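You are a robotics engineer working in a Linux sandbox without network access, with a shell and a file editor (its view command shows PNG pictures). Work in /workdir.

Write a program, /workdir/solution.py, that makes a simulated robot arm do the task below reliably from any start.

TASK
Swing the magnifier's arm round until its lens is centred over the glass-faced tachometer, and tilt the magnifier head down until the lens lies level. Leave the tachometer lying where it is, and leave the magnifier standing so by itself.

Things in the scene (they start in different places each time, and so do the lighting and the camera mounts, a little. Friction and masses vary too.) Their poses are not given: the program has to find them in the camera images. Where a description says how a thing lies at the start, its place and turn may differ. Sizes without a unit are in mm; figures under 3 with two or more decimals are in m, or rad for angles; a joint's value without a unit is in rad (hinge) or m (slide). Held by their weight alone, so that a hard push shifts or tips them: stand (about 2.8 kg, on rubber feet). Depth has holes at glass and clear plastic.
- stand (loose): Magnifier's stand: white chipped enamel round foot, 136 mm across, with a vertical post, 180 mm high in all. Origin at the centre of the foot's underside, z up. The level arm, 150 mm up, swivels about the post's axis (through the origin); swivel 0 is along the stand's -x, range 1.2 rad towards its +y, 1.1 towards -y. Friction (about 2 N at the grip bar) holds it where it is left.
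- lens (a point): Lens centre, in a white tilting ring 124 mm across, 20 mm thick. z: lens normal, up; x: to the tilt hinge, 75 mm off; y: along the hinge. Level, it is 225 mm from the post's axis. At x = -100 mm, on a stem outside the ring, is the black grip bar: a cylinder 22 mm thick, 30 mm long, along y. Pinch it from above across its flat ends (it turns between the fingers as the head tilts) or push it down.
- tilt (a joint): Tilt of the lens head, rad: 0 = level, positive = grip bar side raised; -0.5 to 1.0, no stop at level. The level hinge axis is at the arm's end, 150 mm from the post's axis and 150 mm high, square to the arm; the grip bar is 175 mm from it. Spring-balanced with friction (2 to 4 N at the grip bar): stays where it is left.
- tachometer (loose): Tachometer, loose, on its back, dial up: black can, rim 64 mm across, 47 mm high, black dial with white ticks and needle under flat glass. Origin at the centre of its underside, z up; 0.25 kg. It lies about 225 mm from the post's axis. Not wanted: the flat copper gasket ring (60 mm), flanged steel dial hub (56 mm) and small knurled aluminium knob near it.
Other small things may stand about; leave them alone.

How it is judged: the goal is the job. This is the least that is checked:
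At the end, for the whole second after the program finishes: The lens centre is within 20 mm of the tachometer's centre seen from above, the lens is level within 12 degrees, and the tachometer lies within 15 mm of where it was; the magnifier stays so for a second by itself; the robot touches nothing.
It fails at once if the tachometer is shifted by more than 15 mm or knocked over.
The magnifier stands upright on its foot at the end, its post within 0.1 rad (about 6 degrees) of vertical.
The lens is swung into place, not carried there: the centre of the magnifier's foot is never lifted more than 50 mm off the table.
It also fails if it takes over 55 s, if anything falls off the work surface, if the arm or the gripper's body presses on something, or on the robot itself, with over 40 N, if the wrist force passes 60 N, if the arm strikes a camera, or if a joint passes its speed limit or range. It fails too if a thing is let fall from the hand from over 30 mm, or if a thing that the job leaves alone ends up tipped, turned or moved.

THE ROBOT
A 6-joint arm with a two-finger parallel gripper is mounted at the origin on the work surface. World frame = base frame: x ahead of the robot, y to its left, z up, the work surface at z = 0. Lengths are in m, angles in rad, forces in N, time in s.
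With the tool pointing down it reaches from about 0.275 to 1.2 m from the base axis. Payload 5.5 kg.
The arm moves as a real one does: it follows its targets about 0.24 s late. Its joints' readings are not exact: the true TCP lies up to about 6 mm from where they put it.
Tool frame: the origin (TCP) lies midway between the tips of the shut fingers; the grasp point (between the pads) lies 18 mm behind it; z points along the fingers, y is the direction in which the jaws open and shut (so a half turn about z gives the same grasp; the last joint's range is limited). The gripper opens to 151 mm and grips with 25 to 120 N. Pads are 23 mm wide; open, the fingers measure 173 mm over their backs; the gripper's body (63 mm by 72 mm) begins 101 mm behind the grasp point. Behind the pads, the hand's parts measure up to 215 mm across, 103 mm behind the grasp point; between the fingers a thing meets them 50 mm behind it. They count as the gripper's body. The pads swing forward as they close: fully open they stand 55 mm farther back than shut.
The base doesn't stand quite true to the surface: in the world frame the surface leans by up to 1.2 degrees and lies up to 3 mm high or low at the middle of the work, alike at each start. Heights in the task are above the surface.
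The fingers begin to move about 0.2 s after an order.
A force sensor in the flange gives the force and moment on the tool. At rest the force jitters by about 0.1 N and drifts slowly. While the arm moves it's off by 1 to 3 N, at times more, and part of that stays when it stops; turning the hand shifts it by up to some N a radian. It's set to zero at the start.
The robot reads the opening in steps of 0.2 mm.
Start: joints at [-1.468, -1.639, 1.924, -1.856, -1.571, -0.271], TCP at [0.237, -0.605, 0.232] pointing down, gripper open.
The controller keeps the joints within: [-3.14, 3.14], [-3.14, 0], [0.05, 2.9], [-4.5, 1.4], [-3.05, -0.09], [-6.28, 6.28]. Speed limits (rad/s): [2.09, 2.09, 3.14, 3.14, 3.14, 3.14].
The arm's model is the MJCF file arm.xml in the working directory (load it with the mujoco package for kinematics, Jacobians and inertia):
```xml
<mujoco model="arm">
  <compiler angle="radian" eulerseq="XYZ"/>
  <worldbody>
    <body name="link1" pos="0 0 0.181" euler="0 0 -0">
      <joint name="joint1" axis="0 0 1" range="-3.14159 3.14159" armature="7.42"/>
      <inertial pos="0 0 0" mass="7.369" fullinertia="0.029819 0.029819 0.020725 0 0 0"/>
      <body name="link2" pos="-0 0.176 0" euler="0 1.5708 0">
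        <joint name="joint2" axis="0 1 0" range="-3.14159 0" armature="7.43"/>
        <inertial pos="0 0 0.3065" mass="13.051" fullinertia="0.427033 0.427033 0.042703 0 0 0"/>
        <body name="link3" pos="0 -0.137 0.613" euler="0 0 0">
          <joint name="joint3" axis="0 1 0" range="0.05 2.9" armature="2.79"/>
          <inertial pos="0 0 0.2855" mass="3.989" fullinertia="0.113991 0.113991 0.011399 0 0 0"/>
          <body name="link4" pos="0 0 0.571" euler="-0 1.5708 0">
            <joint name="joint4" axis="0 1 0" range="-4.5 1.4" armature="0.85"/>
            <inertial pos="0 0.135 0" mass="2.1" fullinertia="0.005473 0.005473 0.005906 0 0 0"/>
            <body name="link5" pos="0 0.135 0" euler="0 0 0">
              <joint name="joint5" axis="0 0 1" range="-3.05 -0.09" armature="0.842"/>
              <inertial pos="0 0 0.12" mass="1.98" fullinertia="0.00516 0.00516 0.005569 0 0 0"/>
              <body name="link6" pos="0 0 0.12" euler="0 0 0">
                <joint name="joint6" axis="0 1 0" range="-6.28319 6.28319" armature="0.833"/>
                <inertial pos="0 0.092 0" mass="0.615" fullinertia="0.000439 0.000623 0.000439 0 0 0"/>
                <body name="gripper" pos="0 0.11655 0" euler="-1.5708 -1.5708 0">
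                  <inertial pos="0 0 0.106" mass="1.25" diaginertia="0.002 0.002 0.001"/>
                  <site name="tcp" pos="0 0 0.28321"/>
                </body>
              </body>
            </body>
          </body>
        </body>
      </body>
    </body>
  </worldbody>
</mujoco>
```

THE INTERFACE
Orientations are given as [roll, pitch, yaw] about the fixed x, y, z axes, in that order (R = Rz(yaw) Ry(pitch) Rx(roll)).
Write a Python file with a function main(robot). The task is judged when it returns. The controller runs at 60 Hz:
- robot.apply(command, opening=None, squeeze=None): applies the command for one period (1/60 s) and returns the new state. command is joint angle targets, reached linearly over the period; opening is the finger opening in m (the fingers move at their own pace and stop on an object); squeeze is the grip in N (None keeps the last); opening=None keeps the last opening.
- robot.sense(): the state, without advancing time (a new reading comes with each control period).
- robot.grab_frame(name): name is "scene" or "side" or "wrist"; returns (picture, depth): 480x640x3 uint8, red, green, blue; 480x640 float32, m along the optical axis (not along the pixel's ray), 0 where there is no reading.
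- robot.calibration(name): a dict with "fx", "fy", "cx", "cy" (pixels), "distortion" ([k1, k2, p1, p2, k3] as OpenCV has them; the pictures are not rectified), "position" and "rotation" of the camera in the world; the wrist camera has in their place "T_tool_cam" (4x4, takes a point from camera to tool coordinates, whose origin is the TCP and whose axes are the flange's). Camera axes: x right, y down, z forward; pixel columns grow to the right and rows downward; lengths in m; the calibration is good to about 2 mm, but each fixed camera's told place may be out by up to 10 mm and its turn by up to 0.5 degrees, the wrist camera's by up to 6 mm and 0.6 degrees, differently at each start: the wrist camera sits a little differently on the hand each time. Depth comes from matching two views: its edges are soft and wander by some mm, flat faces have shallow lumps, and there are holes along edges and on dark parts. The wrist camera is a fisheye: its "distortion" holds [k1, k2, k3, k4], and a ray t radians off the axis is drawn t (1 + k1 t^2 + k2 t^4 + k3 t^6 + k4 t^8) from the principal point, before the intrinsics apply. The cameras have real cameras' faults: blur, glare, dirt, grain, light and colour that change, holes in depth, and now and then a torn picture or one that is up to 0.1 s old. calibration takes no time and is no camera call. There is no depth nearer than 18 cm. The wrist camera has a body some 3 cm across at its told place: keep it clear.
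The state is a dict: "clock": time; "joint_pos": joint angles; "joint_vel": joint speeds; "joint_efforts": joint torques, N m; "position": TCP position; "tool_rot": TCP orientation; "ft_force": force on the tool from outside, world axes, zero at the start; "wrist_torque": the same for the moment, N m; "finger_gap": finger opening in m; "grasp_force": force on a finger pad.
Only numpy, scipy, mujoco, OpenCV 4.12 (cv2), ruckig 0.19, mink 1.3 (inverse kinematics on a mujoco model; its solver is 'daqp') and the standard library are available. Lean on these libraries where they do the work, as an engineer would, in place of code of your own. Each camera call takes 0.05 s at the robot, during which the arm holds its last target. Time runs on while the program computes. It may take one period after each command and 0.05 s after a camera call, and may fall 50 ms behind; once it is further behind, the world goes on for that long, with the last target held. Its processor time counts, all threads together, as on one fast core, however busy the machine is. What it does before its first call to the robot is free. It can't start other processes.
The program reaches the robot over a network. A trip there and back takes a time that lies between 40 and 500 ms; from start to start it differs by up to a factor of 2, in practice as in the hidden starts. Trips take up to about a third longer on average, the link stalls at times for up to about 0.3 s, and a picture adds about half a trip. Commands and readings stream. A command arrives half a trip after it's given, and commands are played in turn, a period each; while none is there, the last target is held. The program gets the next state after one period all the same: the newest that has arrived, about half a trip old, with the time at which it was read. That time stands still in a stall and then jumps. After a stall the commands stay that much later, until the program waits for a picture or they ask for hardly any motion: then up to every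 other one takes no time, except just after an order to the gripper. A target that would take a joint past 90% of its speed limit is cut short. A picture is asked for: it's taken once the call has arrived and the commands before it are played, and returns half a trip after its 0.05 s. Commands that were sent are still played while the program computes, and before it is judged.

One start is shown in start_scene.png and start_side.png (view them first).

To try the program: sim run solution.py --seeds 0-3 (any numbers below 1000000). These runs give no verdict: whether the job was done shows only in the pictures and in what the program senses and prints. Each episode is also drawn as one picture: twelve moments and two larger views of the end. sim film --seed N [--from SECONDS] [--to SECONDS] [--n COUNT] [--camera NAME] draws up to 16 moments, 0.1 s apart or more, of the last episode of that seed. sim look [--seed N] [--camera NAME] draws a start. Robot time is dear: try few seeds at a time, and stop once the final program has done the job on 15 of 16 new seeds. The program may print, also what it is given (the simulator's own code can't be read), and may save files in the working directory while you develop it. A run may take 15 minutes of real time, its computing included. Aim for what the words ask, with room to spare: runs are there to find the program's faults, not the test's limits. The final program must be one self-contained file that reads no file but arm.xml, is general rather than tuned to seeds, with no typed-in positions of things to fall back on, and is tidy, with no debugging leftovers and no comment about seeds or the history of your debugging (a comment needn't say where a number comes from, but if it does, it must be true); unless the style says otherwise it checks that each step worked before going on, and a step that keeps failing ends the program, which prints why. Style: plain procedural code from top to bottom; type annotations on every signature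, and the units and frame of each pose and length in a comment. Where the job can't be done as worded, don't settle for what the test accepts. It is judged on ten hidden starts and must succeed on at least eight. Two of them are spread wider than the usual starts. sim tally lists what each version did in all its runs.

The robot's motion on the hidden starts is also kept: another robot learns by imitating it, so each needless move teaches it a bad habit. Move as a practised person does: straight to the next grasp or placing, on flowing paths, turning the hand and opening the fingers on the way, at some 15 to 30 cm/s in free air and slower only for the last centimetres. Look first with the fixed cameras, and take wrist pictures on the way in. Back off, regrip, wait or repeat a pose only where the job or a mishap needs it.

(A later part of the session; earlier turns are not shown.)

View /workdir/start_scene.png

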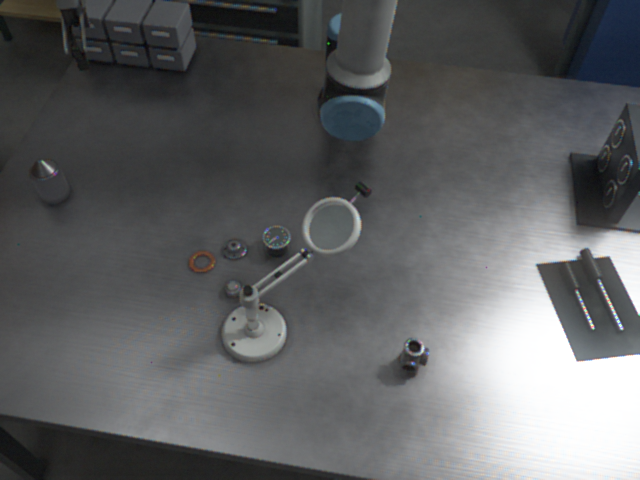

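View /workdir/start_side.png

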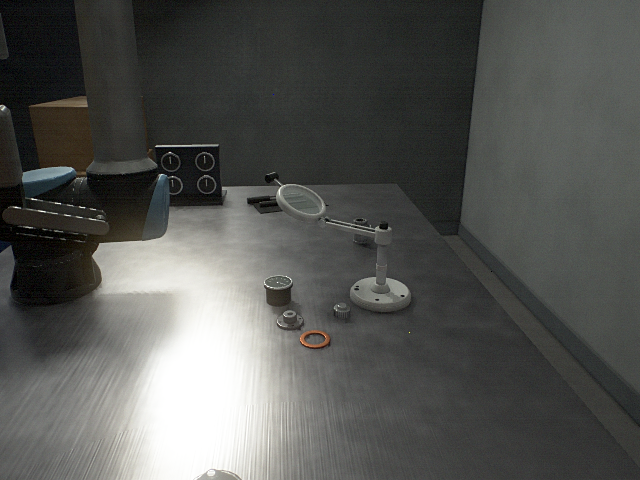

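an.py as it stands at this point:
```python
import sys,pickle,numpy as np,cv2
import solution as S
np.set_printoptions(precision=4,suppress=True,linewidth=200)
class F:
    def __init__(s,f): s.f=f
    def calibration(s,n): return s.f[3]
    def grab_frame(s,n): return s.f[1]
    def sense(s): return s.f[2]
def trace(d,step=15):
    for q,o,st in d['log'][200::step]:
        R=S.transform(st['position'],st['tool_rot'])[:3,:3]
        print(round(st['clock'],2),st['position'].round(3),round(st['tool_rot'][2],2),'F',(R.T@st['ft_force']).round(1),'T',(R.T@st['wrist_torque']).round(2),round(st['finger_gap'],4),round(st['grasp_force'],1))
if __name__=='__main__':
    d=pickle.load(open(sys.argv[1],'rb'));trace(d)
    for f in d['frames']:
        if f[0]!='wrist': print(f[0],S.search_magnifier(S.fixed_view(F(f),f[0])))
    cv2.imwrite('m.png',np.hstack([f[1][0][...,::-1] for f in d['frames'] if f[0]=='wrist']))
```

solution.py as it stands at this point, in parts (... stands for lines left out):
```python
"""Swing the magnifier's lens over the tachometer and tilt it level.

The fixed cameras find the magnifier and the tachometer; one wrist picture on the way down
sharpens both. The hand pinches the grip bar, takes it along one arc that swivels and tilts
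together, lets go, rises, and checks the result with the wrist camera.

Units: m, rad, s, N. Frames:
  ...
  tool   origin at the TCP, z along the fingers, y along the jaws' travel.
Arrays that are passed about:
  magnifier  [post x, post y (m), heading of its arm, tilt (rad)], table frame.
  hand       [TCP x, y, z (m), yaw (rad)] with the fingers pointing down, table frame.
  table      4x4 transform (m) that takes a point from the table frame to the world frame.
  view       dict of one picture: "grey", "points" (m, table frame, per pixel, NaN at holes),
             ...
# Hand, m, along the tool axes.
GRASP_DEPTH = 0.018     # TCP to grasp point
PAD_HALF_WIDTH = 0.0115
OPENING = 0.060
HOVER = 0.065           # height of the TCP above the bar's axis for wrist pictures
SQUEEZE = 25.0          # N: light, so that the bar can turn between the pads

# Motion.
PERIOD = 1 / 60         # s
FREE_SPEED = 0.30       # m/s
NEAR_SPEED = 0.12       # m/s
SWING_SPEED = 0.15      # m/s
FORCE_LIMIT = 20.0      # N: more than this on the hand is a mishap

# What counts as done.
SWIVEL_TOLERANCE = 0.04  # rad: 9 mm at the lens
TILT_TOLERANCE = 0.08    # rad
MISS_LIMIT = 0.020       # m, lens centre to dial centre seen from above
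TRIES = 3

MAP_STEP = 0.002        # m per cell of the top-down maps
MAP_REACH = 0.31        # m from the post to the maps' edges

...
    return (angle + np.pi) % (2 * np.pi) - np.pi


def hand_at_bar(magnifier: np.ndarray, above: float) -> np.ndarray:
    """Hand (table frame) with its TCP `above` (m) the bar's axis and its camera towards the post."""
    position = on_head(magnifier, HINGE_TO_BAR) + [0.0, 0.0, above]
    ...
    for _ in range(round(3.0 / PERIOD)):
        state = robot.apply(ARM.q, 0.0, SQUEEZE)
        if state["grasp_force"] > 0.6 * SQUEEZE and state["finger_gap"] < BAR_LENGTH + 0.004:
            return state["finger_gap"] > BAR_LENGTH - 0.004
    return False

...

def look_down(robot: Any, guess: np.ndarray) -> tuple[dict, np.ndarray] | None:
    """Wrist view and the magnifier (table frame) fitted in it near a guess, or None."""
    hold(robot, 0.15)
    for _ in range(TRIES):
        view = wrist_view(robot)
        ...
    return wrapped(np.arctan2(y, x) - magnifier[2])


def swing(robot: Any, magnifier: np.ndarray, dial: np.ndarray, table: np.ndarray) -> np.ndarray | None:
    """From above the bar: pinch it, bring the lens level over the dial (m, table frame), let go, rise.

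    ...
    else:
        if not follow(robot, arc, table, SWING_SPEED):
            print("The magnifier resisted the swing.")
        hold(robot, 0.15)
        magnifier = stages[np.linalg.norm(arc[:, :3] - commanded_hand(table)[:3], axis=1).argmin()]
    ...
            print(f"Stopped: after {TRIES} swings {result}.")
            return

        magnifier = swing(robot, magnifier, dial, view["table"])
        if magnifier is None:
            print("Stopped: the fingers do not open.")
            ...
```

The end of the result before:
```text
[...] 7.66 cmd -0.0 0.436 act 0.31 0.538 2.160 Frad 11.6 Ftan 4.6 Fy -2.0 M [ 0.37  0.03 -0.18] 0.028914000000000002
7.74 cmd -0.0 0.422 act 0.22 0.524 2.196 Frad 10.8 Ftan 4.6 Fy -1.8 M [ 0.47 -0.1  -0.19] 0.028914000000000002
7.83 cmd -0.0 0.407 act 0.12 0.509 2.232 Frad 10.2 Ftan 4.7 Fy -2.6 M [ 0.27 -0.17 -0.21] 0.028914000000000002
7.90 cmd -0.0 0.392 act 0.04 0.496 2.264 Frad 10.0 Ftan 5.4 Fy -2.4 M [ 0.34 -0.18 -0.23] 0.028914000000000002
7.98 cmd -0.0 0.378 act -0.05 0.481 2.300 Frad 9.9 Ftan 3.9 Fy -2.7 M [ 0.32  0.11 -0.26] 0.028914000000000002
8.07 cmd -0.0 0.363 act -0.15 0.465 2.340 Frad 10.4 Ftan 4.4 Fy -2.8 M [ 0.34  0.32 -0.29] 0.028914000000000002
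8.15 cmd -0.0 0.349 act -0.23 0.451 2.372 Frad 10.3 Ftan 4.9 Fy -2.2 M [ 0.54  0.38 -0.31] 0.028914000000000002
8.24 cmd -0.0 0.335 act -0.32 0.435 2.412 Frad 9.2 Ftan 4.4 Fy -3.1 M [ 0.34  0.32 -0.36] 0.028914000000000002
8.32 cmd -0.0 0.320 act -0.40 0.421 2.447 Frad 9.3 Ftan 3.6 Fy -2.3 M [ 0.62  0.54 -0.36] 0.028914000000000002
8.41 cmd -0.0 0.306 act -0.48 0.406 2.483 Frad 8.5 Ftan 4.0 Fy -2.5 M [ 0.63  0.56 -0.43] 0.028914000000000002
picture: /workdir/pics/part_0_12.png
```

View /workdir/pics/part_0_12.png

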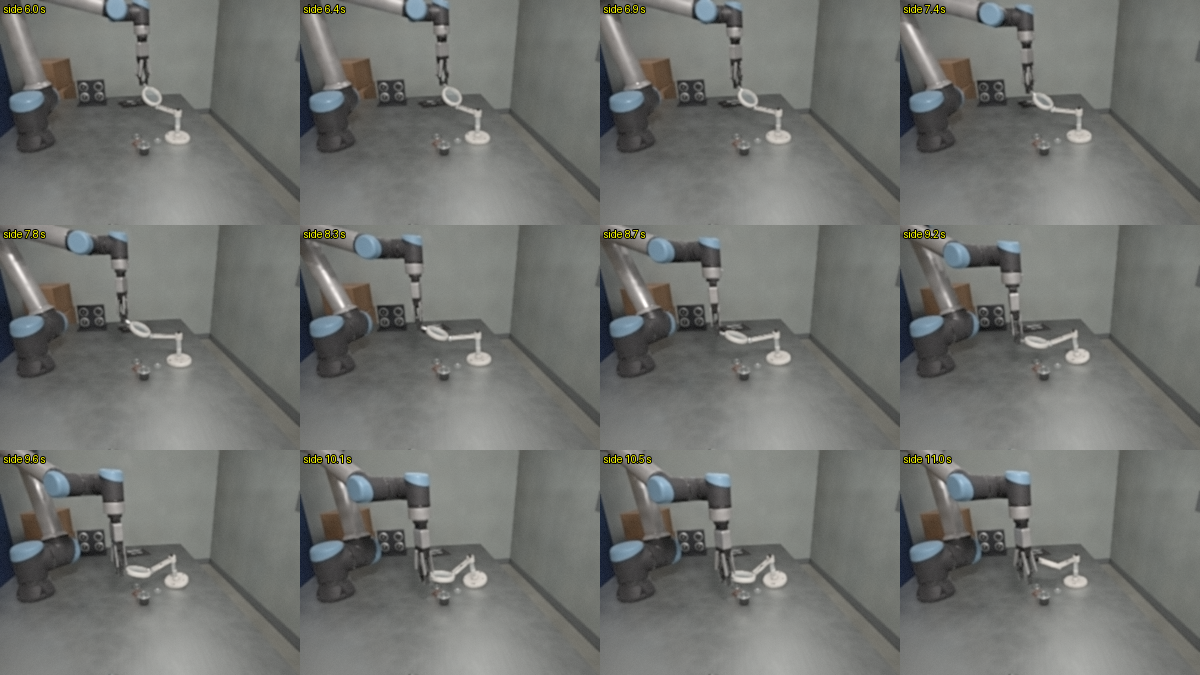

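```bash
cd /workdir; python - <<'E'
s=open('solution.py').read()
a=s.index("def hand_at_bar");b=s.index("def hold(")
s=s[:a]+'''def hand_at_bar(magnifier: np.ndarray, above: float = 0.0) -> np.ndarray:
    """Upright hand (table frame), `above` (m) the bar's centre, with its camera towards the post."""
    position = on_head(magnifier, HINGE_TO_BAR) + [0.0, 0.0, above]
    yaw = magnifier[..., 2:3] - np.pi
    return np.concatenate([position, np.zeros_like(yaw), yaw], axis=-1)


def tcp_pose(hand: np.ndarray, table: np.ndarray) -> np.ndarray:
    """TCP pose (4x4, m, world frame) of a hand (table frame)."""
    pose = table @ transform(hand[:3], np.r_[np.pi, hand[3:]])
    pose[:3, 3] += GRASP_DEPTH * pose[:3, 2]
    return pose


def commanded_hand(table: np.ndarray) -> np.ndarray:
    """The hand (table frame) that was last commanded."""
    pose = np.linalg.inv(table) @ ARM.get_transform_frame_to_world("tcp", "site").as_matrix()
    return np.r_[pose[:3, 3] - GRASP_DEPTH * pose[:3, 2], Rotation.from_matrix(pose[:3, :3]).as_euler("xyz")[1:]]


def curve_to(goal: np.ndarray, table: np.ndarray, drop: float) -> np.ndarray:
    """Smooth path of hands (table frame) to a goal, which it meets from `drop` (m) above."""
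    start = commanded_hand(table)
    goal = np.r_[goal[:4], start[4] + wrapped(goal[4] - start[4])]
    over = goal + [0.0, 0.0, drop, 0.0, 0.0]
    lead = start + 0.3 * (over - start)
    lead[2] = max(lead[2], over[2])
    t = np.linspace(0, 1, 400)[:, None]
    return ((1 - t) ** 4 * start + 4 * t * (1 - t) ** 3 * lead + 6 * t ** 2 * (1 - t) ** 2 * over
            + 4 * t ** 3 * (1 - t) * (over + goal) / 2 + t ** 4 * goal)


def follow(robot: Any, path: np.ndarray, table: np.ndarray, speed: float, opening: float | None = None) -> bool:
    """Run along a path of hands (table frame) at a speed (m/s); False if a force stopped it.

    The opening (m), if given, is ordered as the hand sets off.
    """
    steps = np.linalg.norm(np.diff(path, axis=0) * [1, 1, 1, TURN_COST, TURN_COST], axis=1)
    distance = np.r_[0.0, np.cumsum(steps)]  # m
    limits = ruckig.InputParameter(1)
    limits.target_position = [distance[-1]]
    limits.max_velocity, limits.max_acceleration, limits.max_jerk = [speed], [ACCELERATION], [JERK]
    timing = ruckig.Trajectory(1)
    ruckig.Ruckig(1).calculate(limits, timing)

    # Each estimate of the table leans a little differently: the hand eases into the new one.
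    pose = ARM.get_transform_frame_to_world("tcp", "site").as_matrix()
    lean = Rotation.from_matrix(pose[:3, :3] @ tcp_pose(path[0], table)[:3, :3].T).as_rotvec()  # rad, world
    at_rest = robot.sense()["ft_force"]
    for time in np.arange(PERIOD, timing.duration + PERIOD, PERIOD):
        gone = timing.at_time(min(time, timing.duration))[0][0]
        pose = tcp_pose(np.array([np.interp(gone, distance, column) for column in path.T]), table)
        pose[:3, :3] = Rotation.from_rotvec(lean * (1 - gone / distance[-1])).as_matrix() @ pose[:3, :3]
        TCP_TASK.set_target(mink.SE3.from_matrix(pose))
        for _ in range(2):
            ARM.integrate_inplace(mink.solve_ik(ARM, [TCP_TASK], PERIOD, "daqp", damping=1e-9), PERIOD)
        state = robot.apply(ARM.q, opening)
        if np.linalg.norm(state["ft_force"] - at_rest) > FORCE_LIMIT:
            return False
    return True


'''+s[b:]
a=s.index("def swing(");b=s.index("def main(")
s=s[:a]+'''def place_lens(robot: Any, magnifier: np.ndarray, dial: np.ndarray, table: np.ndarray) -> np.ndarray | None:
    """From above the bar: swing the lens over the dial (m, table frame), level it, let go and rise.

    The foot tips easily, so the two joints are worked in turn. For the swing the bar lies loose
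    between the fingers, where nothing can bind, while the hand leans to match the head. For the
    tilt the bar is pinched and the hand turns with the head, so that the pads' friction helps
    the hinge round instead of levering the foot up.

    Returns the magnifier (table frame) as it should now stand, or None if the fingers stay shut.
    """
    swung = magnifier + [0.0, 0.0, turn_to(magnifier, dial), 0.0]
    swing_stages = np.linspace(magnifier, swung, 200)
    tilt_stages = np.linspace(swung, swung * [1, 1, 1, 0], 200)
    swing, tilt = hand_at_bar(swing_stages), hand_at_bar(tilt_stages)
    swing[:, 3] = np.linspace(0.0, magnifier[3], len(swing))
    tilt[:, 3] = tilt_stages[:, 3]

    if not follow(robot, curve_to(swing[0], table, 0.05), table, NEAR_SPEED):
        print("The hand met something on its way down to the bar.")
    elif not follow(robot, swing, table, SWING_SPEED, LOOSE_OPENING):
        print("The arm resisted the swing.")
    elif not pinch(robot):
        print("The bar is not between the fingers.")
    elif not follow(robot, tilt, table, TILT_SPEED):
        print("The head resisted the tilt.")
    hold(robot, SETTLE)
    if not let_go(robot):
        return None

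    here = commanded_hand(table)
    reached = np.linalg.norm(np.r_[swing, tilt][:, :3] - here[:3], axis=1).argmin()
    magnifier = np.r_[swing_stages, tilt_stages][reached]
    clear = np.r_[here[:2], hand_at_bar(magnifier, HOVER)[2], 0.0, here[4]]
    follow(robot, np.array([here, clear]), table, FREE_SPEED)
    return magnifier


'''+s[b:]
s=s.replace("magnifier = swing(robot,","magnifier = place_lens(robot,").replace("hold(robot, 0.15)","hold(robot, SETTLE)")
a=s.index("OPENING = 0.060");b=s.index("# What counts")
s=s[:a]+'''OPENING = 0.060
LOOSE_OPENING = BAR_LENGTH + 0.004
HOVER = 0.083           # height of the grasp point above the bar for wrist pictures
SQUEEZE = 50.0          # N

# Motion.
PERIOD = 1 / 60         # s
SETTLE = 0.15           # s for the arm to catch up at the end of a path
FREE_SPEED = 0.30       # m/s
NEAR_SPEED = 0.15       # m/s
SWING_SPEED = 0.22      # m/s
TILT_SPEED = 0.15       # m/s
ACCELERATION = 0.6      # m/s^2
JERK = 3.0              # m/s^3
TURN_COST = 0.15        # m of path that a radian of the hand's turn counts for
FORCE_LIMIT = 25.0      # N: more than this on the hand is a mishap

'''+s[b:]
s=s.replace("[TCP x, y, z (m), yaw (rad)] with the fingers pointing down, table frame.","[grasp point x, y, z (m), pitch, yaw (rad)], table frame; pitch 0 = fingers down.")
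s=s.replace('''sharpens both. The hand pinches the grip bar, takes it along one arc that swivels and tilts
together, lets go, rises, and checks the result with the wrist camera.''','''sharpens both. The fingers go round the grip bar and swing the arm, then pinch the bar and tilt
the head level. The hand lets go, rises, and checks the result with the wrist camera.''')
s=s.replace('state["finger_gap"] > BAR_LENGTH - 0.004','state["finger_gap"] > BAR_LENGTH - 0.006')
open('solution.py','w').write(s)
E
cat > ev.py <<'E'
from an import *
import glob
def ev(fn,verbose=False):
    d=pickle.load(open(fn,'rb'));fr=d['frames'];out=fn[-10:-4]
    sg=[];post=[]
    for i,n in((0,'side'),(1,'scene')):
        v=S.fixed_view(F(fr[i]),n);m0=S.search_magnifier(v);v1=S.fixed_view(F(fr[d['n']+i]),n);m1=S.search_magnifier(v1)
        if m0 is not None: sg.append((v,m0))
        out+=f' {n} foot moved {np.round((m1[:2]-m0[:2])*1e3)} tilt {np.degrees(m1[3]):.1f}' if m0 is not None and m1 is not None else f' {n} None {m0 is None} {m1 is None}'
    w=[f for f in fr if f[0]=='wrist'];v=S.wrist_view(F(w[0]));m=S.fit_magnifier(v,sg[-1][1]);dial=m[:2]+S.find_dial(sg+[(v,m)])
    v2=S.wrist_view(F(w[-1]));m2=S.fit_magnifier(v2,np.r_[m[:2],m[2]+S.turn_to(m,dial),0]);d2=S.fit_bezel(v2,dial)
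    out+=f' | t0 {m[3]:.2f} turn {S.turn_to(m,dial):.2f} R {np.linalg.norm(dial-m[:2])*1e3:.0f} post {((m2[:2]-m[:2])*1e3).round(1)} dial {((d2-dial)*1e3).round(1)} direct miss {np.linalg.norm(S.on_head(m2,.075)[:2]-d2)*1e3:.1f} tilt {np.degrees(m2[3]):.1f} nw {len(w)}'
    print(out)
    if verbose: trace(d,9)
    return w[-1][1][0][:300,170:470,::-1]
if __name__=='__main__':
    fs=sorted(glob.glob('data/r*.pkl'))[-int(sys.argv[1]):]
    im=[ev(f,len(sys.argv)>2) for f in fs];im+=[im[0]*0]*(-len(im)%4)
    cv2.imwrite('m.png',np.vstack([np.hstack(im[i:i+4]) for i in range(0,len(im),4)]))
E
cat solution.py tail.py > dev.py; sim run dev.py --seeds 12-15; python ev.py 4 v
```

```text
seed 12: ran (13.62 s, 0.3 s of it while the program computed)
  peaks (forces smoothed over 0.04 s; joint_speed as a share of its limit): {'wrist_N': 20.98, 'joint_speed': 0.32}
  printed:
    Done: the lens is 6 mm off the dial and -0.7 degrees off level.
    end 12.0417
    data/r1799218956115059938.pkl
seed 13: ran (17.09 s, 0.27 s of it while the program computed)
  peaks (forces smoothed over 0.04 s; joint_speed as a share of its limit): {'wrist_N': 27.32, 'joint_speed': 0.31}
  printed:
    The head resisted the tilt.
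    Done: the lens is 7 mm off the dial and -0.1 degrees off level.
    end 15.5167
    data/r1799218959715606965.pkl
seed 14: ran (12.81 s, 0.28 s of it while the program computed)
  peaks (forces smoothed over 0.04 s; joint_speed as a share of its limit): {'wrist_N': 20.24, 'joint_speed': 0.34}
  printed:
    Done: the lens is 8 mm off the dial and 0.2 degrees off level.
    end 11.2667
    data/r1799218953842155187.pkl
seed 15: ran (14.16 s, 0.31 s of it while the program computed)
  peaks (forces smoothed over 0.04 s; joint_speed as a share of its limit): {'wrist_N': 10.02, 'joint_speed': 0.33}
  printed:
    Done: the lens is 3 mm off the dial and 0.2 degrees off level.
    end 12.6167
    data/r1799218955785759246.pkl
seed 12 drawn, picture: /workdir/pics/film_24_12.png
seed 13 drawn, picture: /workdir/pics/film_24_13.png
seed 14 drawn, picture: /workdir/pics/film_24_14.png
seed 15 drawn, picture: /workdir/pics/film_24_15.png
4 run
155187 side foot moved [ 13. -14.] tilt 0.5 scene foot moved [  9. -13.] tilt -0.4 | t0 0.64 turn 1.47 R 224 post [  8.9 -16. ] dial [ 1. -4.] direct miss 4.4 tilt 0.2 nw 2
3.67 [0.471 0.059 0.315] -0.7 F [-0.7 -0.5  1.3] T [0.02 0.01 0.  ] 0.06 0.0
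4.06 [0.472 0.062 0.31 ] -0.7 F [-0.4 -0.2 -0.3] T [-0.01  0.02 -0.  ] 0.06 0.0
4.21 [0.472 0.062 0.31 ] -0.7 F [-0.  -0.1 -1.1] T [-0.01  0.01  0.01] 0.06 0.0
4.36 [0.473 0.061 0.307] -0.7 F [ 0.4 -0.5 -0.8] T [-0.04 -0.02  0.01] 0.06 0.0
4.5 [0.477 0.06  0.297] -0.71 F [-0.3 -0.4 -2. ] T [-0. -0. -0.] 0.06 0.0
4.65 [0.48  0.06  0.279] -0.72 F [ 0.3 -0.5 -0.1] T [-0.    0.01  0.01] 0.06 0.0
4.81 [0.482 0.059 0.259] -0.72 F [-0.4 -1.   1.1] T [-0.02  0.01 -0.  ] 0.06 0.0
4.96 [0.483 0.059 0.245] -0.72 F [-0.3  0.   0.5] T [-0.   -0.01  0.01] 0.06 0.0
5.11 [0.483 0.059 0.239] -0.72 F [ 0.5 -0.7 -0.1] T [-0.01 -0.01 -0.01] 0.06 0.0
5.26 [0.482 0.058 0.238] -0.72 F [-0.1 -0.8  0.3] T [ 0.06 -0.03  0.  ] 0.0443 0.0
5.4 [0.478 0.054 0.237] -0.7 F [-1.1 -3.  -1. ] T [ 0.97 -0.54  0.02] 0.034 1.1
5.56 [0.468 0.04  0.237] -0.64 F [-1.2 -3.7 -0.6] T [ 0.96 -0.64  0.01] 0.034 1.2
5.71 [0.454 0.02  0.236] -0.56 F [-1.6 -3.4  0. ] T [ 0.87 -0.42  0.01] 0.034 1.1
5.86 [ 0.441 -0.003  0.236] -0.46 F [-1.  -2.8  1.2] T [ 0.77 -0.01  0.01] 0.034 1.1
6.01 [ 0.429 -0.029  0.235] -0.37 F [-1.1 -2.2  1.1] T [0.71 0.27 0.02] 0.034 1.0
6.16 [ 0.419 -0.056  0.235] -0.27 F [-0.4 -2.8  2.4] T [0.69 0.44 0.03] 0.034 1.0
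6.31 [ 0.412 -0.084  0.235] -0.17 F [-1.2 -2.9  2.6] T [0.7  0.57 0.03] 0.034 1.0
6.45 [ 0.408 -0.111  0.235] -0.07 F [ 0.1 -3.5  2.1] T [0.7  0.68 0.03] 0.034 1.0
6.61 [ 0.406 -0.141  0.235] 0.03 F [ 0.1 -2.7  1.1] T [0.7  0.8  0.04] 0.034 1.0
6.75 [ 0.407 -0.169  0.235] 0.12 F [-0.1 -3.8  2.3] T [0.71 0.88 0.03] 0.034 1.0
6.91 [ 0.412 -0.2    0.235] 0.23 F [-0.1 -2.1  2.9] T [0.73 0.99 0.02] 0.034 1.0
7.06 [ 0.419 -0.228  0.235] 0.33 F [-1.1 -2.5  2.6] T [0.75 1.08 0.02] 0.034 1.0
7.21 [ 0.429 -0.256  0.235] 0.42 F [-0.2 -2.3  1.7] T [0.78 1.16 0.02] 0.034 1.1
7.36 [ 0.442 -0.283  0.236] 0.52 F [-0.4 -2.8  1.6] T [0.76 1.26 0.03] 0.034 1.1
7.51 [ 0.456 -0.306  0.236] 0.61 F [-0.2 -2.1  2.2] T [0.69 1.47 0.04] 0.034 1.0
7.62 [ 0.466 -0.321  0.236] 0.67 F [ 0.5 -2.8  2.2] T [0.66 1.67 0.03] 0.034 1.0
7.81 [ 0.476 -0.333  0.237] 0.72 F [ 0.8 -2.2  2. ] T [0.67 1.93 0.03] 0.034 1.0
7.95 [ 0.478 -0.336  0.237] 0.74 F [ 1.4 -1.9  1.7] T [0.71 2.1  0.05] 0.034 1.0
8.11 [ 0.48  -0.338  0.237] 0.74 F [ 1.1 -0.8 -1. ] T [0.54 2.09 0.24] 0.0284 51.0
8.26 [ 0.48  -0.338  0.237] 0.74 F [ 1.1 -1.2 -0.9] T [0.56 2.06 0.26] 0.0284 51.0
8.41 [ 0.48  -0.338  0.236] 0.74 F [-1.5 -0.6 -3.1] T [0.42 1.23 0.18] 0.0284 51.1
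8.56 [ 0.478 -0.34   0.231] 0.74 F [-2.8  0.3 -3.9] T [0.36 0.12 0.19] 0.0284 51.0
8.71 [ 0.474 -0.344  0.221] 0.74 F [-7.8 -0.8 -5.9] T [ 0.48 -1.51  0.26] 0.0284 50.8
8.85 [ 0.469 -0.348  0.207] 0.74 F [-11.9  -2.   -5.3] T [ 0.3  -2.99  0.31] 0.0284 50.7
9.01 [ 0.466 -0.351  0.19 ] 0.74 F [-15.2  -2.1  -7. ] T [ 0.04 -4.56  0.33] 0.0284 50.7
9.16 [ 0.463 -0.354  0.173] 0.74 F [-18.4  -2.3  -7.3] T [-0.26 -6.04  0.32] 0.0284 50.8
9.31 [ 0.463 -0.355  0.156] 0.75 F [-15.2  -3.   -7.2] T [-0.78 -4.79  0.36] 0.0284 51.1
9.46 [ 0.463 -0.355  0.142] 0.75 F [-14.5  -1.2  -7. ] T [-0.99 -5.05  0.37] 0.0284 51.2
9.61 [ 0.463 -0.355  0.134] 0.75 F [-14.   -1.9  -7. ] T [-1.05 -4.82  0.33] 0.0284 51.1
9.76 [ 0.464 -0.355  0.131] 0.75 F [-14.1  -2.1  -7.3] T [-1.   -4.88  0.27] 0.0284 50.9
9.91 [ 0.464 -0.355  0.13 ] 0.75 F [ 1.1 -0.5  0.7] T [-0.03  0.08  0.02] 0.032 0.0
10.06 [ 0.464 -0.353  0.129] 0.75 F [ 1.4 -0.5 -0.1] T [ 0.01 -0.05  0.01] 0.056 0.0
10.2 [ 0.464 -0.353  0.129] 0.75 F [ 1.2 -0.4  0.3] T [ 0.01 -0.06  0.02] 0.06 0.0
10.36 [ 0.464 -0.353  0.132] 0.75 F [ 0.4 -0.2  1.1] T [ 0.01 -0.04  0.01] 0.06 0.0
10.51 [ 0.464 -0.353  0.143] 0.75 F [0.5 0.1 0.6] T [ 0.01 -0.05  0.01] 0.06 0.0
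10.65 [ 0.464 -0.354  0.16 ] 0.75 F [ 1.6 -0.2  1. ] T [-0.01 -0.06  0.03] 0.06 0.0
10.81 [ 0.464 -0.354  0.183] 0.75 F [1.1 0.3 0.3] T [-0.   -0.04  0.02] 0.06 0.0
10.96 [ 0.464 -0.354  0.2  ] 0.75 F [1.6 0.3 0.1] T [-0.02 -0.03  0.04] 0.06 0.0
759246 side foot moved [ 3. -9.] tilt -0.3 scene foot moved [  3. -11.] tilt -1.5 | t0 0.62 turn 1.50 R 228 post [  2.8 -15.6] dial [ 1. -4.] direct miss 2.0 tilt 0.2 nw 2
3.7 [0.538 0.131 0.364] -1.18 F [-0.9  2.  -0.8] T [0.05 0.03 0.02] 0.06 0.0
3.86 [0.556 0.175 0.363] -1.18 F [-0.1  0.6  0.3] T [0.03 0.02 0.03] 0.06 0.0
4.01 [0.572 0.216 0.36 ] -1.18 F [-0.4  1.1 -1.4] T [0.06 0.04 0.01] 0.06 0.0
4.15 [0.588 0.255 0.355] -1.18 F [-0.   0.2 -1. ] T [ 0.08 -0.03  0.02] 0.06 0.0
4.3 [0.602 0.291 0.346] -1.18 F [-0.5  0.8 -1.7] T [ 0.19 -0.12  0.03] 0.06 0.0
4.46 [0.611 0.314 0.331] -1.18 F [-1.2 -0.1 -0.7] T [ 0.21 -0.11  0.02] 0.06 0.0
4.61 [0.614 0.323 0.319] -1.18 F [-0.6  0.4 -0.3] T [ 0.11 -0.02  0.02] 0.06 0.0
5.0 [0.615 0.327 0.311] -1.18 F [-0.3 -0.2 -1. ] T [0.02 0.04 0.01] 0.06 0.0
5.15 [0.615 0.327 0.311] -1.18 F [-0.3  0.4 -1.3] T [0.01 0.04 0.  ] 0.06 0.0
5.3 [0.616 0.327 0.309] -1.18 F [-0.3  0.1 -1.3] T [0.   0.03 0.01] 0.06 0.0
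5.44 [0.619 0.327 0.302] -1.18 F [-0.1  0.7 -2.1] T [0.02 0.04 0.01] 0.06 0.0
5.6 [0.623 0.326 0.285] -1.18 F [0.7 0.  0.4] T [0.02 0.04 0.  ] 0.06 0.0
5.74 [0.625 0.325 0.266] -1.19 F [-0.1 -0.  -0.1] T [0.03 0.06 0.01] 0.06 0.0
5.89 [0.626 0.325 0.25 ] -1.19 F [ 0.4 -0.  -0.3] T [0.   0.04 0.01] 0.06 0.0
6.05 [0.626 0.325 0.241] -1.19 F [-0.9  0.5 -0.8] T [0.03 0.06 0.01] 0.06 0.0
6.2 [0.626 0.325 0.238] -1.19 F [-0.9  0.  -1. ] T [ 0.06  0.06 -0.01] 0.0536 0.0
6.34 [0.623 0.324 0.237] -1.17 F [-0.1 -1.8  0.1] T [0.86 0.03 0.03] 0.0342 1.6
6.5 [0.611 0.319 0.236] -1.13 F [-2.4 -3.2 -0.5] T [ 1.02 -0.58 -0.02] 0.034 1.2
6.57 [0.603 0.315 0.236] -1.1 F [-3.9 -2.8 -0.9] T [ 1.   -0.68 -0.02] 0.034 1.2
6.57 [0.603 0.315 0.236] -1.1 F [-3.9 -2.8 -0.9] T [ 1.   -0.68 -0.02] 0.034 1.2
6.95 [0.565 0.293 0.235] -0.95 F [-0.7 -2.3 -0.7] T [0.77 0.56 0.03] 0.034 0.9
7.09 [0.555 0.286 0.235] -0.9 F [-3.3 -3.6 -1. ] T [ 1.   -0.23 -0.01] 0.034 1.2
7.24 [0.537 0.271 0.235] -0.82 F [-2.9 -2.7 -1.4] T [ 0.94 -0.36 -0.02] 0.034 1.2
7.4 [0.517 0.25  0.234] -0.73 F [-3.2 -1.9 -0.7] T [ 0.89 -0.11 -0.02] 0.034 1.2
7.54 [0.499 0.23  0.234] -0.64 F [-3.9 -1.7 -2. ] T [ 0.86  0.15 -0.01] 0.034 1.1
7.69 [0.483 0.206 0.233] -0.54 F [-4.1 -1.5 -1.1] T [ 0.85  0.27 -0.03] 0.034 1.1
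7.85 [0.468 0.179 0.232] -0.43 F [-2.2 -0.5 -2.5] T [ 0.85  0.37 -0.03] 0.034 1.2
7.99 [0.456 0.154 0.232] -0.34 F [-4.5 -2.  -0. ] T [ 0.86  0.43 -0.03] 0.034 1.2
8.14 [0.447 0.127 0.231] -0.24 F [-5.9 -1.7  0.1] T [ 0.86  0.57 -0.03] 0.034 1.2
8.3 [0.44  0.096 0.231] -0.14 F [-5.4 -2.   1.8] T [ 0.86  0.66 -0.05] 0.034 1.2
8.45 [0.437 0.067 0.231] -0.04 F [-5.2 -1.6  0.9] T [ 0.83  0.79 -0.04] 0.034 1.2
8.6 [0.436 0.038 0.231] 0.06 F [-5.4 -2.9  2. ] T [ 0.83  0.97 -0.05] 0.034 1.2
8.75 [0.438 0.009 0.231] 0.16 F [-5.2 -1.8  1.8] T [ 0.76  1.13 -0.06] 0.034 1.1
8.9 [ 0.442 -0.015  0.23 ] 0.24 F [-5.  -2.2  2.4] T [ 0.66  1.41 -0.06] 0.034 1.1
9.04 [ 0.445 -0.029  0.231] 0.29 F [-4.2 -2.1  2.4] T [ 0.65  1.65 -0.07] 0.034 1.1
9.2 [ 0.447 -0.036  0.231] 0.31 F [-3.5 -2.1  2.5] T [ 0.65  2.04 -0.04] 0.034 1.0
9.34 [ 0.447 -0.038  0.231] 0.32 F [-5.8 -1.6  0.2] T [0.47 1.13 0.21] 0.0284 50.8
9.5 [ 0.447 -0.039  0.231] 0.32 F [-5.7 -1.9 -0.2] T [0.47 1.22 0.22] 0.0284 50.8
9.65 [ 0.447 -0.039  0.231] 0.32 F [-5.8 -1.7 -0.2] T [0.47 1.22 0.23] 0.0284 50.9
9.79 [ 0.447 -0.039  0.23 ] 0.32 F [-7.5 -0.9 -2.3] T [0.38 0.55 0.19] 0.0284 51.0
9.95 [ 0.445 -0.04   0.226] 0.32 F [-9.4 -1.4 -4.2] T [ 0.43 -0.37  0.19] 0.0284 50.9
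10.1 [ 0.441 -0.041  0.216] 0.32 F [-11.8  -1.1  -4.9] T [ 0.22 -0.96  0.25] 0.0284 51.0
10.25 [ 0.435 -0.043  0.202] 0.32 F [-12.4  -1.2  -6. ] T [-0.14 -1.23  0.27] 0.0284 51.1
10.4 [ 0.431 -0.044  0.186] 0.32 F [-12.3  -1.8  -5.1] T [-0.57 -1.46  0.26] 0.0284 51.3
10.54 [ 0.428 -0.044  0.171] 0.31 F [-12.2  -1.   -6.7] T [-1.07 -1.69  0.25] 0.0284 51.5
10.7 [ 0.427 -0.045  0.153] 0.31 F [-10.9   0.8  -6.9] T [-1.58 -1.83  0.28] 0.0284 51.8
10.84 [ 0.427 -0.045  0.139] 0.31 F [-10.9   0.9  -7.6] T [-1.84 -1.67  0.32] 0.0284 52.1
10.94 [ 0.427 -0.045  0.133] 0.31 F [-10.7   0.9  -6.8] T [-1.92 -1.56  0.32] 0.0284 52.2
11.14 [ 0.428 -0.044  0.128] 0.31 F [-9.9  0.8 -7. ] T [-1.83 -1.52  0.34] 0.0284 52.2
11.29 [ 0.428 -0.044  0.126] 0.31 F [-4.3  0.4 -1.2] T [ 0.01  0.1  -0.07] 0.0454 0.0
11.45 [ 0.428 -0.044  0.126] 0.31 F [-4.2  0.7 -0.9] T [-0.01  0.09 -0.05] 0.06 0.0
11.59 [ 0.428 -0.044  0.126] 0.31 F [-4.   0.7 -1. ] T [-0.01  0.1  -0.05] 0.06 0.0
11.74 [ 0.428 -0.044  0.127] 0.31 F [-3.7  0.5 -0.3] T [-0.03  0.08 -0.04] 0.06 0.0
11.9 [ 0.428 -0.044  0.135] 0.31 F [-4.1 -0.1  0. ] T [-0.04  0.05 -0.06] 0.06 0.0
12.05 [ 0.428 -0.044  0.151] 0.31 F [-4.3 -0.4  0.4] T [-0.06  0.07 -0.08] 0.06 0.0
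12.2 [ 0.428 -0.045  0.173] 0.31 F [-3.9  0.6 -1.2] T [-0.04  0.09 -0.06] 0.06 0.0
12.35 [ 0.428 -0.045  0.192] 0.31 F [-4.2 -0.8 -1.1] T [-0.04  0.07 -0.08] 0.06 0.0
059938 side foot moved [  7. -16.] tilt -0.3 scene foot moved [ 11. -16.] tilt -1.6 | t0 0.77 turn 1.50 R 228 post [  8.2 -19.7] dial [ 0. -5.] direct miss 3.2 tilt -0.7 nw 2
3.71 [0.553 0.061 0.384] -0.97 F [ 0.1  0.8 -0.6] T [ 0.04 -0.01  0.01] 0.06 0.0
3.85 [0.57  0.098 0.38 ] -0.96 F [-1.  -0.3  0.3] T [ 0.1  -0.05  0.02] 0.06 0.0
4.0 [0.586 0.133 0.37 ] -0.95 F [-0.9 -1.  -1.7] T [ 0.25 -0.12  0.02] 0.06 0.0
4.15 [0.596 0.155 0.355] -0.94 F [-1.2 -0.   0.8] T [ 0.24 -0.12  0.01] 0.06 0.0
4.62 [0.601 0.168 0.335] -0.94 F [-0.6  1.3 -0.3] T [ 0.08  0.01 -0.  ] 0.06 0.0
4.77 [0.602 0.168 0.334] -0.94 F [-0.6  0.1 -0.2] T [ 0.03  0.02 -0.01] 0.06 0.0
4.92 [0.602 0.169 0.332] -0.94 F [-0.   0.8 -0.9] T [ 0.05 -0.01  0.01] 0.06 0.0
5.08 [0.603 0.169 0.323] -0.94 F [ 0.2  0.9 -0.7] T [0.05 0.01 0.01] 0.06 0.0
5.22 [0.604 0.17  0.307] -0.95 F [-0.7  0.8 -0.6] T [0.05 0.01 0.  ] 0.06 0.0
5.37 [0.604 0.171 0.287] -0.95 F [-0.1  0.7  0.1] T [ 0.06 -0.01  0.02] 0.06 0.0
5.52 [0.605 0.171 0.27 ] -0.95 F [0.1 0.7 0.1] T [0.04 0.01 0.01] 0.06 0.0
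5.67 [0.604 0.171 0.261] -0.95 F [0.1 0.5 1. ] T [ 0.    0.   -0.01] 0.06 0.0
5.82 [0.604 0.171 0.258] -0.95 F [-0.4  0.7 -0. ] T [0.08 0.   0.01] 0.0549 0.0
5.97 [0.601 0.169 0.257] -0.94 F [-0.2 -1.3 -0.4] T [ 0.09 -0.01 -0.  ] 0.0342 0.0
6.12 [0.592 0.162 0.257] -0.89 F [-1.1 -1.9 -1.8] T [ 0.83 -0.39  0.  ] 0.034 0.9
6.27 [0.576 0.148 0.256] -0.82 F [-2.4 -2.2 -0.8] T [ 0.74 -0.26 -0.01] 0.034 0.9
6.42 [0.558 0.13  0.255] -0.72 F [-0.4 -1.3  0.9] T [ 0.67 -0.02  0.02] 0.034 0.9
6.58 [0.54  0.108 0.255] -0.62 F [-0.7 -1.4  0.7] T [0.62 0.24 0.02] 0.034 0.9
6.72 [0.525 0.086 0.255] -0.52 F [-1.  -1.1 -1.2] T [0.66 0.46 0.01] 0.034 0.9
6.87 [0.511 0.061 0.254] -0.42 F [-0.9 -0.5  0.6] T [0.65 0.64 0.03] 0.034 0.9
7.02 [0.499 0.035 0.254] -0.32 F [-0.  -1.4  0.7] T [0.64 0.78 0.03] 0.034 0.9
7.17 [0.491 0.008 0.254] -0.22 F [-1.4 -0.6  1.8] T [0.64 0.94 0.01] 0.034 0.9
7.32 [ 0.485 -0.02   0.254] -0.12 F [-1.  -0.5  1. ] T [0.65 1.1  0.02] 0.034 0.9
7.47 [ 0.482 -0.049  0.254] -0.01 F [-0.3 -0.8  0.5] T [0.69 1.22 0.03] 0.034 0.9
7.62 [ 0.482 -0.077  0.254] 0.09 F [-1.8 -0.7  0. ] T [0.72 1.36 0.02] 0.034 0.9
7.77 [ 0.485 -0.106  0.254] 0.19 F [ 0.2 -0.4  0.4] T [0.72 1.46 0.04] 0.034 0.9
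7.92 [ 0.491 -0.135  0.255] 0.29 F [-0.8 -0.5  0.7] T [0.74 1.6  0.05] 0.034 0.9
8.07 [ 0.5   -0.163  0.255] 0.4 F [-0.3 -0.9  1.7] T [0.67 1.79 0.03] 0.034 0.9
8.22 [ 0.508 -0.183  0.255] 0.47 F [ 0.7 -1.5  1. ] T [0.6  1.97 0.02] 0.034 0.9
8.37 [ 0.515 -0.196  0.256] 0.52 F [0.5 0.3 1.3] T [0.64 2.17 0.05] 0.034 0.8
8.52 [ 0.517 -0.202  0.256] 0.54 F [ 1.4 -0.1  0.9] T [0.7  2.25 0.07] 0.034 0.9
8.67 [ 0.519 -0.203  0.256] 0.55 F [-0.2  1.6 -1.4] T [0.24 2.2  0.32] 0.0282 51.4
8.82 [ 0.519 -0.204  0.256] 0.55 F [-0.1  1.  -1.8] T [0.32 2.16 0.33] 0.0282 51.3
8.97 [ 0.519 -0.205  0.256] 0.55 F [-2.3  1.6 -3.7] T [0.22 1.14 0.28] 0.0282 51.4
9.12 [ 0.516 -0.206  0.251] 0.55 F [-6.2  2.5 -4.7] T [ 0.23 -0.49  0.31] 0.0282 51.2
9.28 [ 0.51  -0.21   0.241] 0.55 F [-11.9  -0.2  -6.1] T [ 0.5  -2.64  0.41] 0.0282 51.0
9.42 [ 0.504 -0.214  0.228] 0.55 F [-17.   -0.8  -6.2] T [ 0.41 -4.49  0.55] 0.0282 50.8
9.57 [ 0.498 -0.217  0.213] 0.55 F [-16.6  -0.3  -7.2] T [-0.28 -4.77  0.59] 0.0282 50.7
9.72 [ 0.493 -0.22   0.197] 0.55 F [-13.1   1.5  -7.5] T [-0.82 -3.6   0.67] 0.0282 51.0
9.87 [ 0.49  -0.222  0.18 ] 0.55 F [-13.    0.4  -8. ] T [-0.61 -3.73  0.69] 0.0282 51.4
10.02 [ 0.488 -0.223  0.163] 0.55 F [-14.6  -0.2  -7.8] T [-0.68 -4.35  0.54] 0.0282 51.6
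10.17 [ 0.488 -0.223  0.147] 0.55 F [-10.3   1.4  -6.1] T [-0.99 -3.29  0.56] 0.0282 51.9
10.32 [ 0.489 -0.223  0.136] 0.55 F [-9.   1.6 -6.6] T [-1.05 -3.38  0.57] 0.0282 52.0
10.47 [ 0.489 -0.223  0.132] 0.55 F [-9.3  0.8 -6.5] T [-1.1  -3.42  0.51] 0.0282 51.9
10.62 [ 0.489 -0.223  0.13 ] 0.55 F [-10.    0.8  -6.5] T [-1.09 -3.59  0.49] 0.0282 51.8
10.77 [ 0.49  -0.222  0.13 ] 0.55 F [ 0.1  1.8 -0.6] T [ 0.13 -0.03  0.03] 0.0439 0.0
10.92 [ 0.49  -0.222  0.129] 0.55 F [-0.2  2.5 -0.5] T [ 0.11 -0.03  0.04] 0.06 0.0
11.07 [ 0.49  -0.222  0.13 ] 0.55 F [0.7 1.9 0. ] T [ 0.09 -0.05  0.05] 0.06 0.0
11.22 [ 0.49  -0.222  0.136] 0.55 F [0.6 2.2 1.8] T [ 0.05 -0.07  0.04] 0.06 0.0
11.37 [ 0.489 -0.222  0.151] 0.55 F [0.6 1.  1.4] T [ 0.06 -0.08  0.05] 0.06 0.0
11.52 [ 0.489 -0.223  0.173] 0.55 F [ 1.2  2.1 -0.5] T [ 0.07 -0.1   0.06] 0.06 0.0
11.68 [ 0.489 -0.223  0.194] 0.55 F [ 1.2  1.8 -0.6] T [ 0.06 -0.08  0.06] 0.06 0.0
11.82 [ 0.489 -0.223  0.205] 0.55 F [ 0.5  1.7 -0. ] T [ 0.07 -0.08  0.06] 0.06 0.0
606965 side foot moved [ 1. -9.] tilt -1.0 scene foot moved [  1. -10.] tilt -1.6 | t0 0.79 turn 1.01 R 221 post [ -0.2 -12.2] dial [ 0. -3.] direct miss 6.5 tilt -0.1 nw 3
3.73 [0.567 0.083 0.364] -0.79 F [-0.7 -0.3 -0.2] T [ 0.25 -0.09 -0.02] 0.06 0.0
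3.88 [0.573 0.097 0.349] -0.78 F [0.6 0.3 0.7] T [ 0.12 -0.08 -0.03] 0.06 0.0
4.03 [0.574 0.102 0.34 ] -0.78 F [1.2 0.6 0.1] T [ 0.05 -0.03 -0.01] 0.06 0.0
4.42 [0.575 0.104 0.336] -0.78 F [ 1.5  0.5 -0.8] T [ 0.01 -0.03 -0.01] 0.06 0.0
4.58 [0.576 0.104 0.335] -0.78 F [ 1.4  0.3 -1.4] T [-0.01 -0.03 -0.01] 0.06 0.0
4.72 [0.577 0.104 0.331] -0.78 F [ 0.8  1.2 -1.2] T [-0.02 -0.04 -0.02] 0.06 0.0
4.88 [0.581 0.104 0.319] -0.79 F [ 0.5  0.6 -1.2] T [ 0.01 -0.03 -0.02] 0.06 0.0
5.03 [0.584 0.104 0.301] -0.79 F [ 1.2  0.6 -1.1] T [ 0.03 -0.03 -0.01] 0.06 0.0
5.17 [0.586 0.104 0.281] -0.8 F [ 1.5 -0.8 -0.5] T [ 0.03 -0.02 -0.  ] 0.06 0.0
5.33 [0.587 0.104 0.267] -0.8 F [ 1.2  0.1 -0.1] T [ 0.01 -0.04 -0.01] 0.06 0.0
5.47 [0.587 0.104 0.261] -0.8 F [ 0.6  0.1 -0.1] T [ 0.02 -0.03 -0.  ] 0.06 0.0
5.62 [0.586 0.103 0.259] -0.79 F [ 0.6 -0.2 -0.5] T [ 0.1  -0.07 -0.  ] 0.0443 0.0
5.78 [0.581 0.099 0.259] -0.77 F [ 0.2 -3.9 -0.6] T [ 1.04 -0.37  0.02] 0.034 1.2
5.92 [0.571 0.088 0.258] -0.71 F [-0.5 -2.9 -1.2] T [ 1.02 -0.25  0.01] 0.034 1.2
6.08 [0.556 0.07  0.258] -0.63 F [ 0.9 -2.1  0.1] T [0.87 0.22 0.  ] 0.034 1.1
6.22 [0.541 0.049 0.258] -0.54 F [ 2.8 -1.4 -0.4] T [ 0.79  0.68 -0.01] 0.034 1.0
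6.38 [0.528 0.026 0.258] -0.44 F [ 3.7 -0.7  0. ] T [ 0.76  1.   -0.01] 0.034 1.0
6.53 [0.516 0.001 0.258] -0.34 F [ 5.6 -0.9  0.1] T [ 0.76  1.29 -0.01] 0.034 1.0
6.67 [ 0.507 -0.025  0.259] -0.25 F [ 4.7 -0.3  1. ] T [ 0.75  1.58 -0.01] 0.034 1.0
6.78 [ 0.501 -0.044  0.259] -0.18 F [ 5.9  0.7 -0.8] T [ 0.75  1.73 -0.04] 0.034 1.0
6.97 [ 0.496 -0.077  0.26 ] -0.06 F [ 5.6  2.5 -0.9] T [ 0.58  2.14 -0.05] 0.034 0.9
7.12 [ 0.494 -0.093  0.261] 0.0 F [ 4.7  0.3 -1.7] T [ 0.86  2.15 -0.04] 0.034 1.0
7.28 [ 0.494 -0.113  0.261] 0.07 F [ 5.3  0.7 -1.4] T [ 0.78  2.25 -0.05] 0.034 1.0
7.42 [ 0.495 -0.132  0.262] 0.14 F [ 5.2  1.6 -2.2] T [ 0.73  2.4  -0.06] 0.034 1.0
7.58 [ 0.497 -0.144  0.262] 0.18 F [ 5.4  2.  -1.8] T [ 0.72  2.48 -0.07] 0.034 1.0
7.72 [ 0.498 -0.149  0.263] 0.2 F [ 6.3 -1.6 -3. ] T [ 1.55  2.71 -0.06] 0.0335 1.5
7.88 [ 0.498 -0.151  0.263] 0.2 F [ 4.5  2.5 -4.8] T [0.47 2.39 0.21] 0.0276 52.9
8.03 [ 0.498 -0.151  0.263] 0.21 F [ 4.9  2.6 -4.7] T [0.47 2.62 0.22] 0.0276 52.9
8.18 [ 0.498 -0.152  0.263] 0.21 F [ 4.1  3.2 -5.8] T [0.36 2.19 0.21] 0.0276 53.1
8.32 [ 0.496 -0.152  0.26 ] 0.21 F [-1.   3.4 -8.1] T [ 0.2  -0.19  0.15] 0.0278 53.1
8.47 [ 0.49  -0.153  0.252] 0.21 F [-6.8  2.6 -8.2] T [ 0.46 -2.25  0.26] 0.0278 53.2
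8.62 [ 0.482 -0.155  0.24 ] 0.21 F [-13.7   2.9  -9.2] T [ 0.35 -4.8   0.34] 0.0278 53.3
8.78 [ 0.475 -0.157  0.226] 0.21 F [-20.8   1.5  -9.4] T [ 0.16 -7.62  0.43] 0.0278 53.3
8.93 [ 0.469 -0.158  0.21 ] 0.21 F [-18.    2.9  -8. ] T [-0.66 -6.44  0.42] 0.0278 53.2
9.07 [ 0.464 -0.159  0.196] 0.21 F [-17.1   3.1  -8. ] T [-0.81 -6.08  0.51] 0.0278 53.3
9.22 [ 0.464 -0.159  0.19 ] 0.21 F [ 3.4  3.5 -1.4] T [ 0.05  0.99 -0.11] 0.0353 0.0
9.38 [ 0.464 -0.159  0.188] 0.21 F [ 3.4  4.  -1.3] T [ 0.03  0.9  -0.12] 0.0589 0.0
9.53 [ 0.464 -0.159  0.187] 0.21 F [ 3.4  4.3 -1.9] T [ 0.02  0.92 -0.12] 0.06 0.0
9.68 [ 0.464 -0.159  0.189] 0.21 F [ 4.   4.1 -1.1] T [ 0.01  0.96 -0.12] 0.06 0.0
9.82 [ 0.464 -0.159  0.199] 0.21 F [ 3.5  3.2 -0.6] T [ 0.01  0.88 -0.11] 0.06 0.0
9.97 [ 0.465 -0.159  0.217] 0.21 F [ 3.2  4.1 -0.6] T [ 0.01  0.63 -0.11] 0.06 0.0
10.12 [ 0.466 -0.158  0.237] 0.21 F [ 2.3  3.7 -1. ] T [-0.    0.31 -0.1 ] 0.06 0.0
10.28 [ 0.467 -0.158  0.255] 0.21 F [ 1.   3.7 -0.6] T [ 0.01  0.07 -0.1 ] 0.06 0.0
10.43 [ 0.468 -0.158  0.264] 0.21 F [1.  4.7 0.1] T [ 0.01 -0.   -0.12] 0.06 0.0
10.71 [ 0.468 -0.158  0.269] 0.21 F [2.1 4.2 0.4] T [ 0.03 -0.01 -0.12] 0.06 0.0
10.86 [ 0.468 -0.158  0.268] 0.21 F [2.5 4.  0.2] T [ 0.02  0.01 -0.12] 0.06 0.0
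11.01 [ 0.468 -0.158  0.264] 0.2 F [ 1.7  3.5 -0.3] T [ 0.01 -0.03 -0.11] 0.06 0.0
11.16 [ 0.468 -0.159  0.256] 0.2 F [ 1.9  4.2 -1. ] T [ 0.01 -0.04 -0.11] 0.06 0.0
11.31 [ 0.467 -0.159  0.241] 0.19 F [ 2.4  3.2 -1. ] T [ 0.01 -0.03 -0.1 ] 0.06 0.0
11.46 [ 0.467 -0.16   0.222] 0.18 F [ 2.1  3.2 -0.5] T [ 0.01 -0.05 -0.1 ] 0.06 0.0
11.61 [ 0.467 -0.16   0.205] 0.18 F [2.  3.6 0.9] T [ 0.01 -0.05 -0.1 ] 0.06 0.0
11.76 [ 0.467 -0.16   0.195] 0.18 F [1.8 3.4 0.7] T [ 0.01 -0.05 -0.12] 0.06 0.0
11.91 [ 0.467 -0.159  0.192] 0.18 F [ 1.8  3.8 -0. ] T [ 0.01 -0.11 -0.11] 0.0498 0.0
12.06 [ 0.466 -0.159  0.191] 0.17 F [ 1.4  4.4 -0.2] T [ 0.   -0.03 -0.12] 0.034 0.0
12.21 [ 0.464 -0.157  0.19 ] 0.17 F [ 2.   3.3 -0.9] T [ 0.    0.31 -0.1 ] 0.034 0.0
12.36 [ 0.462 -0.155  0.19 ] 0.16 F [ 4.4  5.4 -0.1] T [-0.66  1.06 -0.14] 0.034 0.9
12.51 [ 0.461 -0.154  0.191] 0.16 F [4.4 5.8 0.1] T [-0.66  1.05 -0.13] 0.034 0.9
12.66 [ 0.46  -0.154  0.191] 0.15 F [ 1.6  8.1 -1.2] T [-1.06  0.25 -0.13] 0.0315 0.9
12.81 [ 0.46  -0.154  0.191] 0.15 F [ 1.   5.2 -3.5] T [-0.37  0.27 -0.18] 0.0278 52.7
12.96 [ 0.46  -0.154  0.191] 0.15 F [ 0.9  4.9 -4.4] T [-0.39  0.33 -0.17] 0.0278 52.7
13.11 [ 0.46  -0.154  0.19 ] 0.15 F [-2.6  5.1 -6.6] T [-0.15 -1.01 -0.2 ] 0.0278 53.0
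13.26 [ 0.459 -0.154  0.182] 0.15 F [-7.7  4.7 -7.6] T [-0.24 -3.12 -0.23] 0.0278 53.1
13.41 [ 0.457 -0.155  0.169] 0.15 F [-12.8   4.8  -6.1] T [-0.29 -5.03 -0.23] 0.0278 53.1
13.51 [ 0.456 -0.154  0.158] 0.15 F [-14.2   4.8  -6.7] T [-0.16 -5.2  -0.23] 0.0278 53.2
13.51 [ 0.456 -0.154  0.158] 0.15 F [-14.2   4.8  -6.7] T [-0.16 -5.2  -0.23] 0.0278 53.2
13.86 [ 0.457 -0.154  0.138] 0.15 F [-12.1   3.7  -5.6] T [ 0.13 -4.91 -0.1 ] 0.0278 53.2
14.01 [ 0.457 -0.154  0.136] 0.15 F [-12.6   3.8  -6. ] T [ 0.13 -4.86 -0.09] 0.0278 53.2
14.16 [ 0.457 -0.154  0.135] 0.15 F [-11.6   3.9  -5.8] T [ 0.17 -4.82 -0.09] 0.0278 53.1
14.31 [ 0.458 -0.154  0.135] 0.15 F [ 1.3  4.3 -0.2] T [ 0.01 -0.05 -0.11] 0.05 0.0
14.46 [ 0.458 -0.154  0.135] 0.15 F [ 1.8  4.  -0.2] T [-0.   -0.04 -0.11] 0.06 0.0
14.61 [ 0.458 -0.154  0.135] 0.15 F [1.8 4.3 0.6] T [ 0.02 -0.03 -0.12] 0.06 0.0
14.76 [ 0.458 -0.154  0.138] 0.15 F [2.  4.2 0.5] T [ 0.02 -0.04 -0.12] 0.06 0.0
14.91 [ 0.458 -0.154  0.148] 0.15 F [1.4 3.5 1.8] T [ 0.01 -0.02 -0.1 ] 0.06 0.0
15.06 [ 0.458 -0.154  0.167] 0.15 F [1.6 4.4 0.7] T [ 0.01 -0.02 -0.09] 0.06 0.0
15.21 [ 0.457 -0.155  0.189] 0.15 F [1.6 4.  0.4] T [ 0.01 -0.01 -0.1 ] 0.06 0.0
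15.36 [ 0.457 -0.155  0.206] 0.15 F [ 1.6  3.3 -1.2] T [ 0.01 -0.04 -0.11] 0.06 0.0
```

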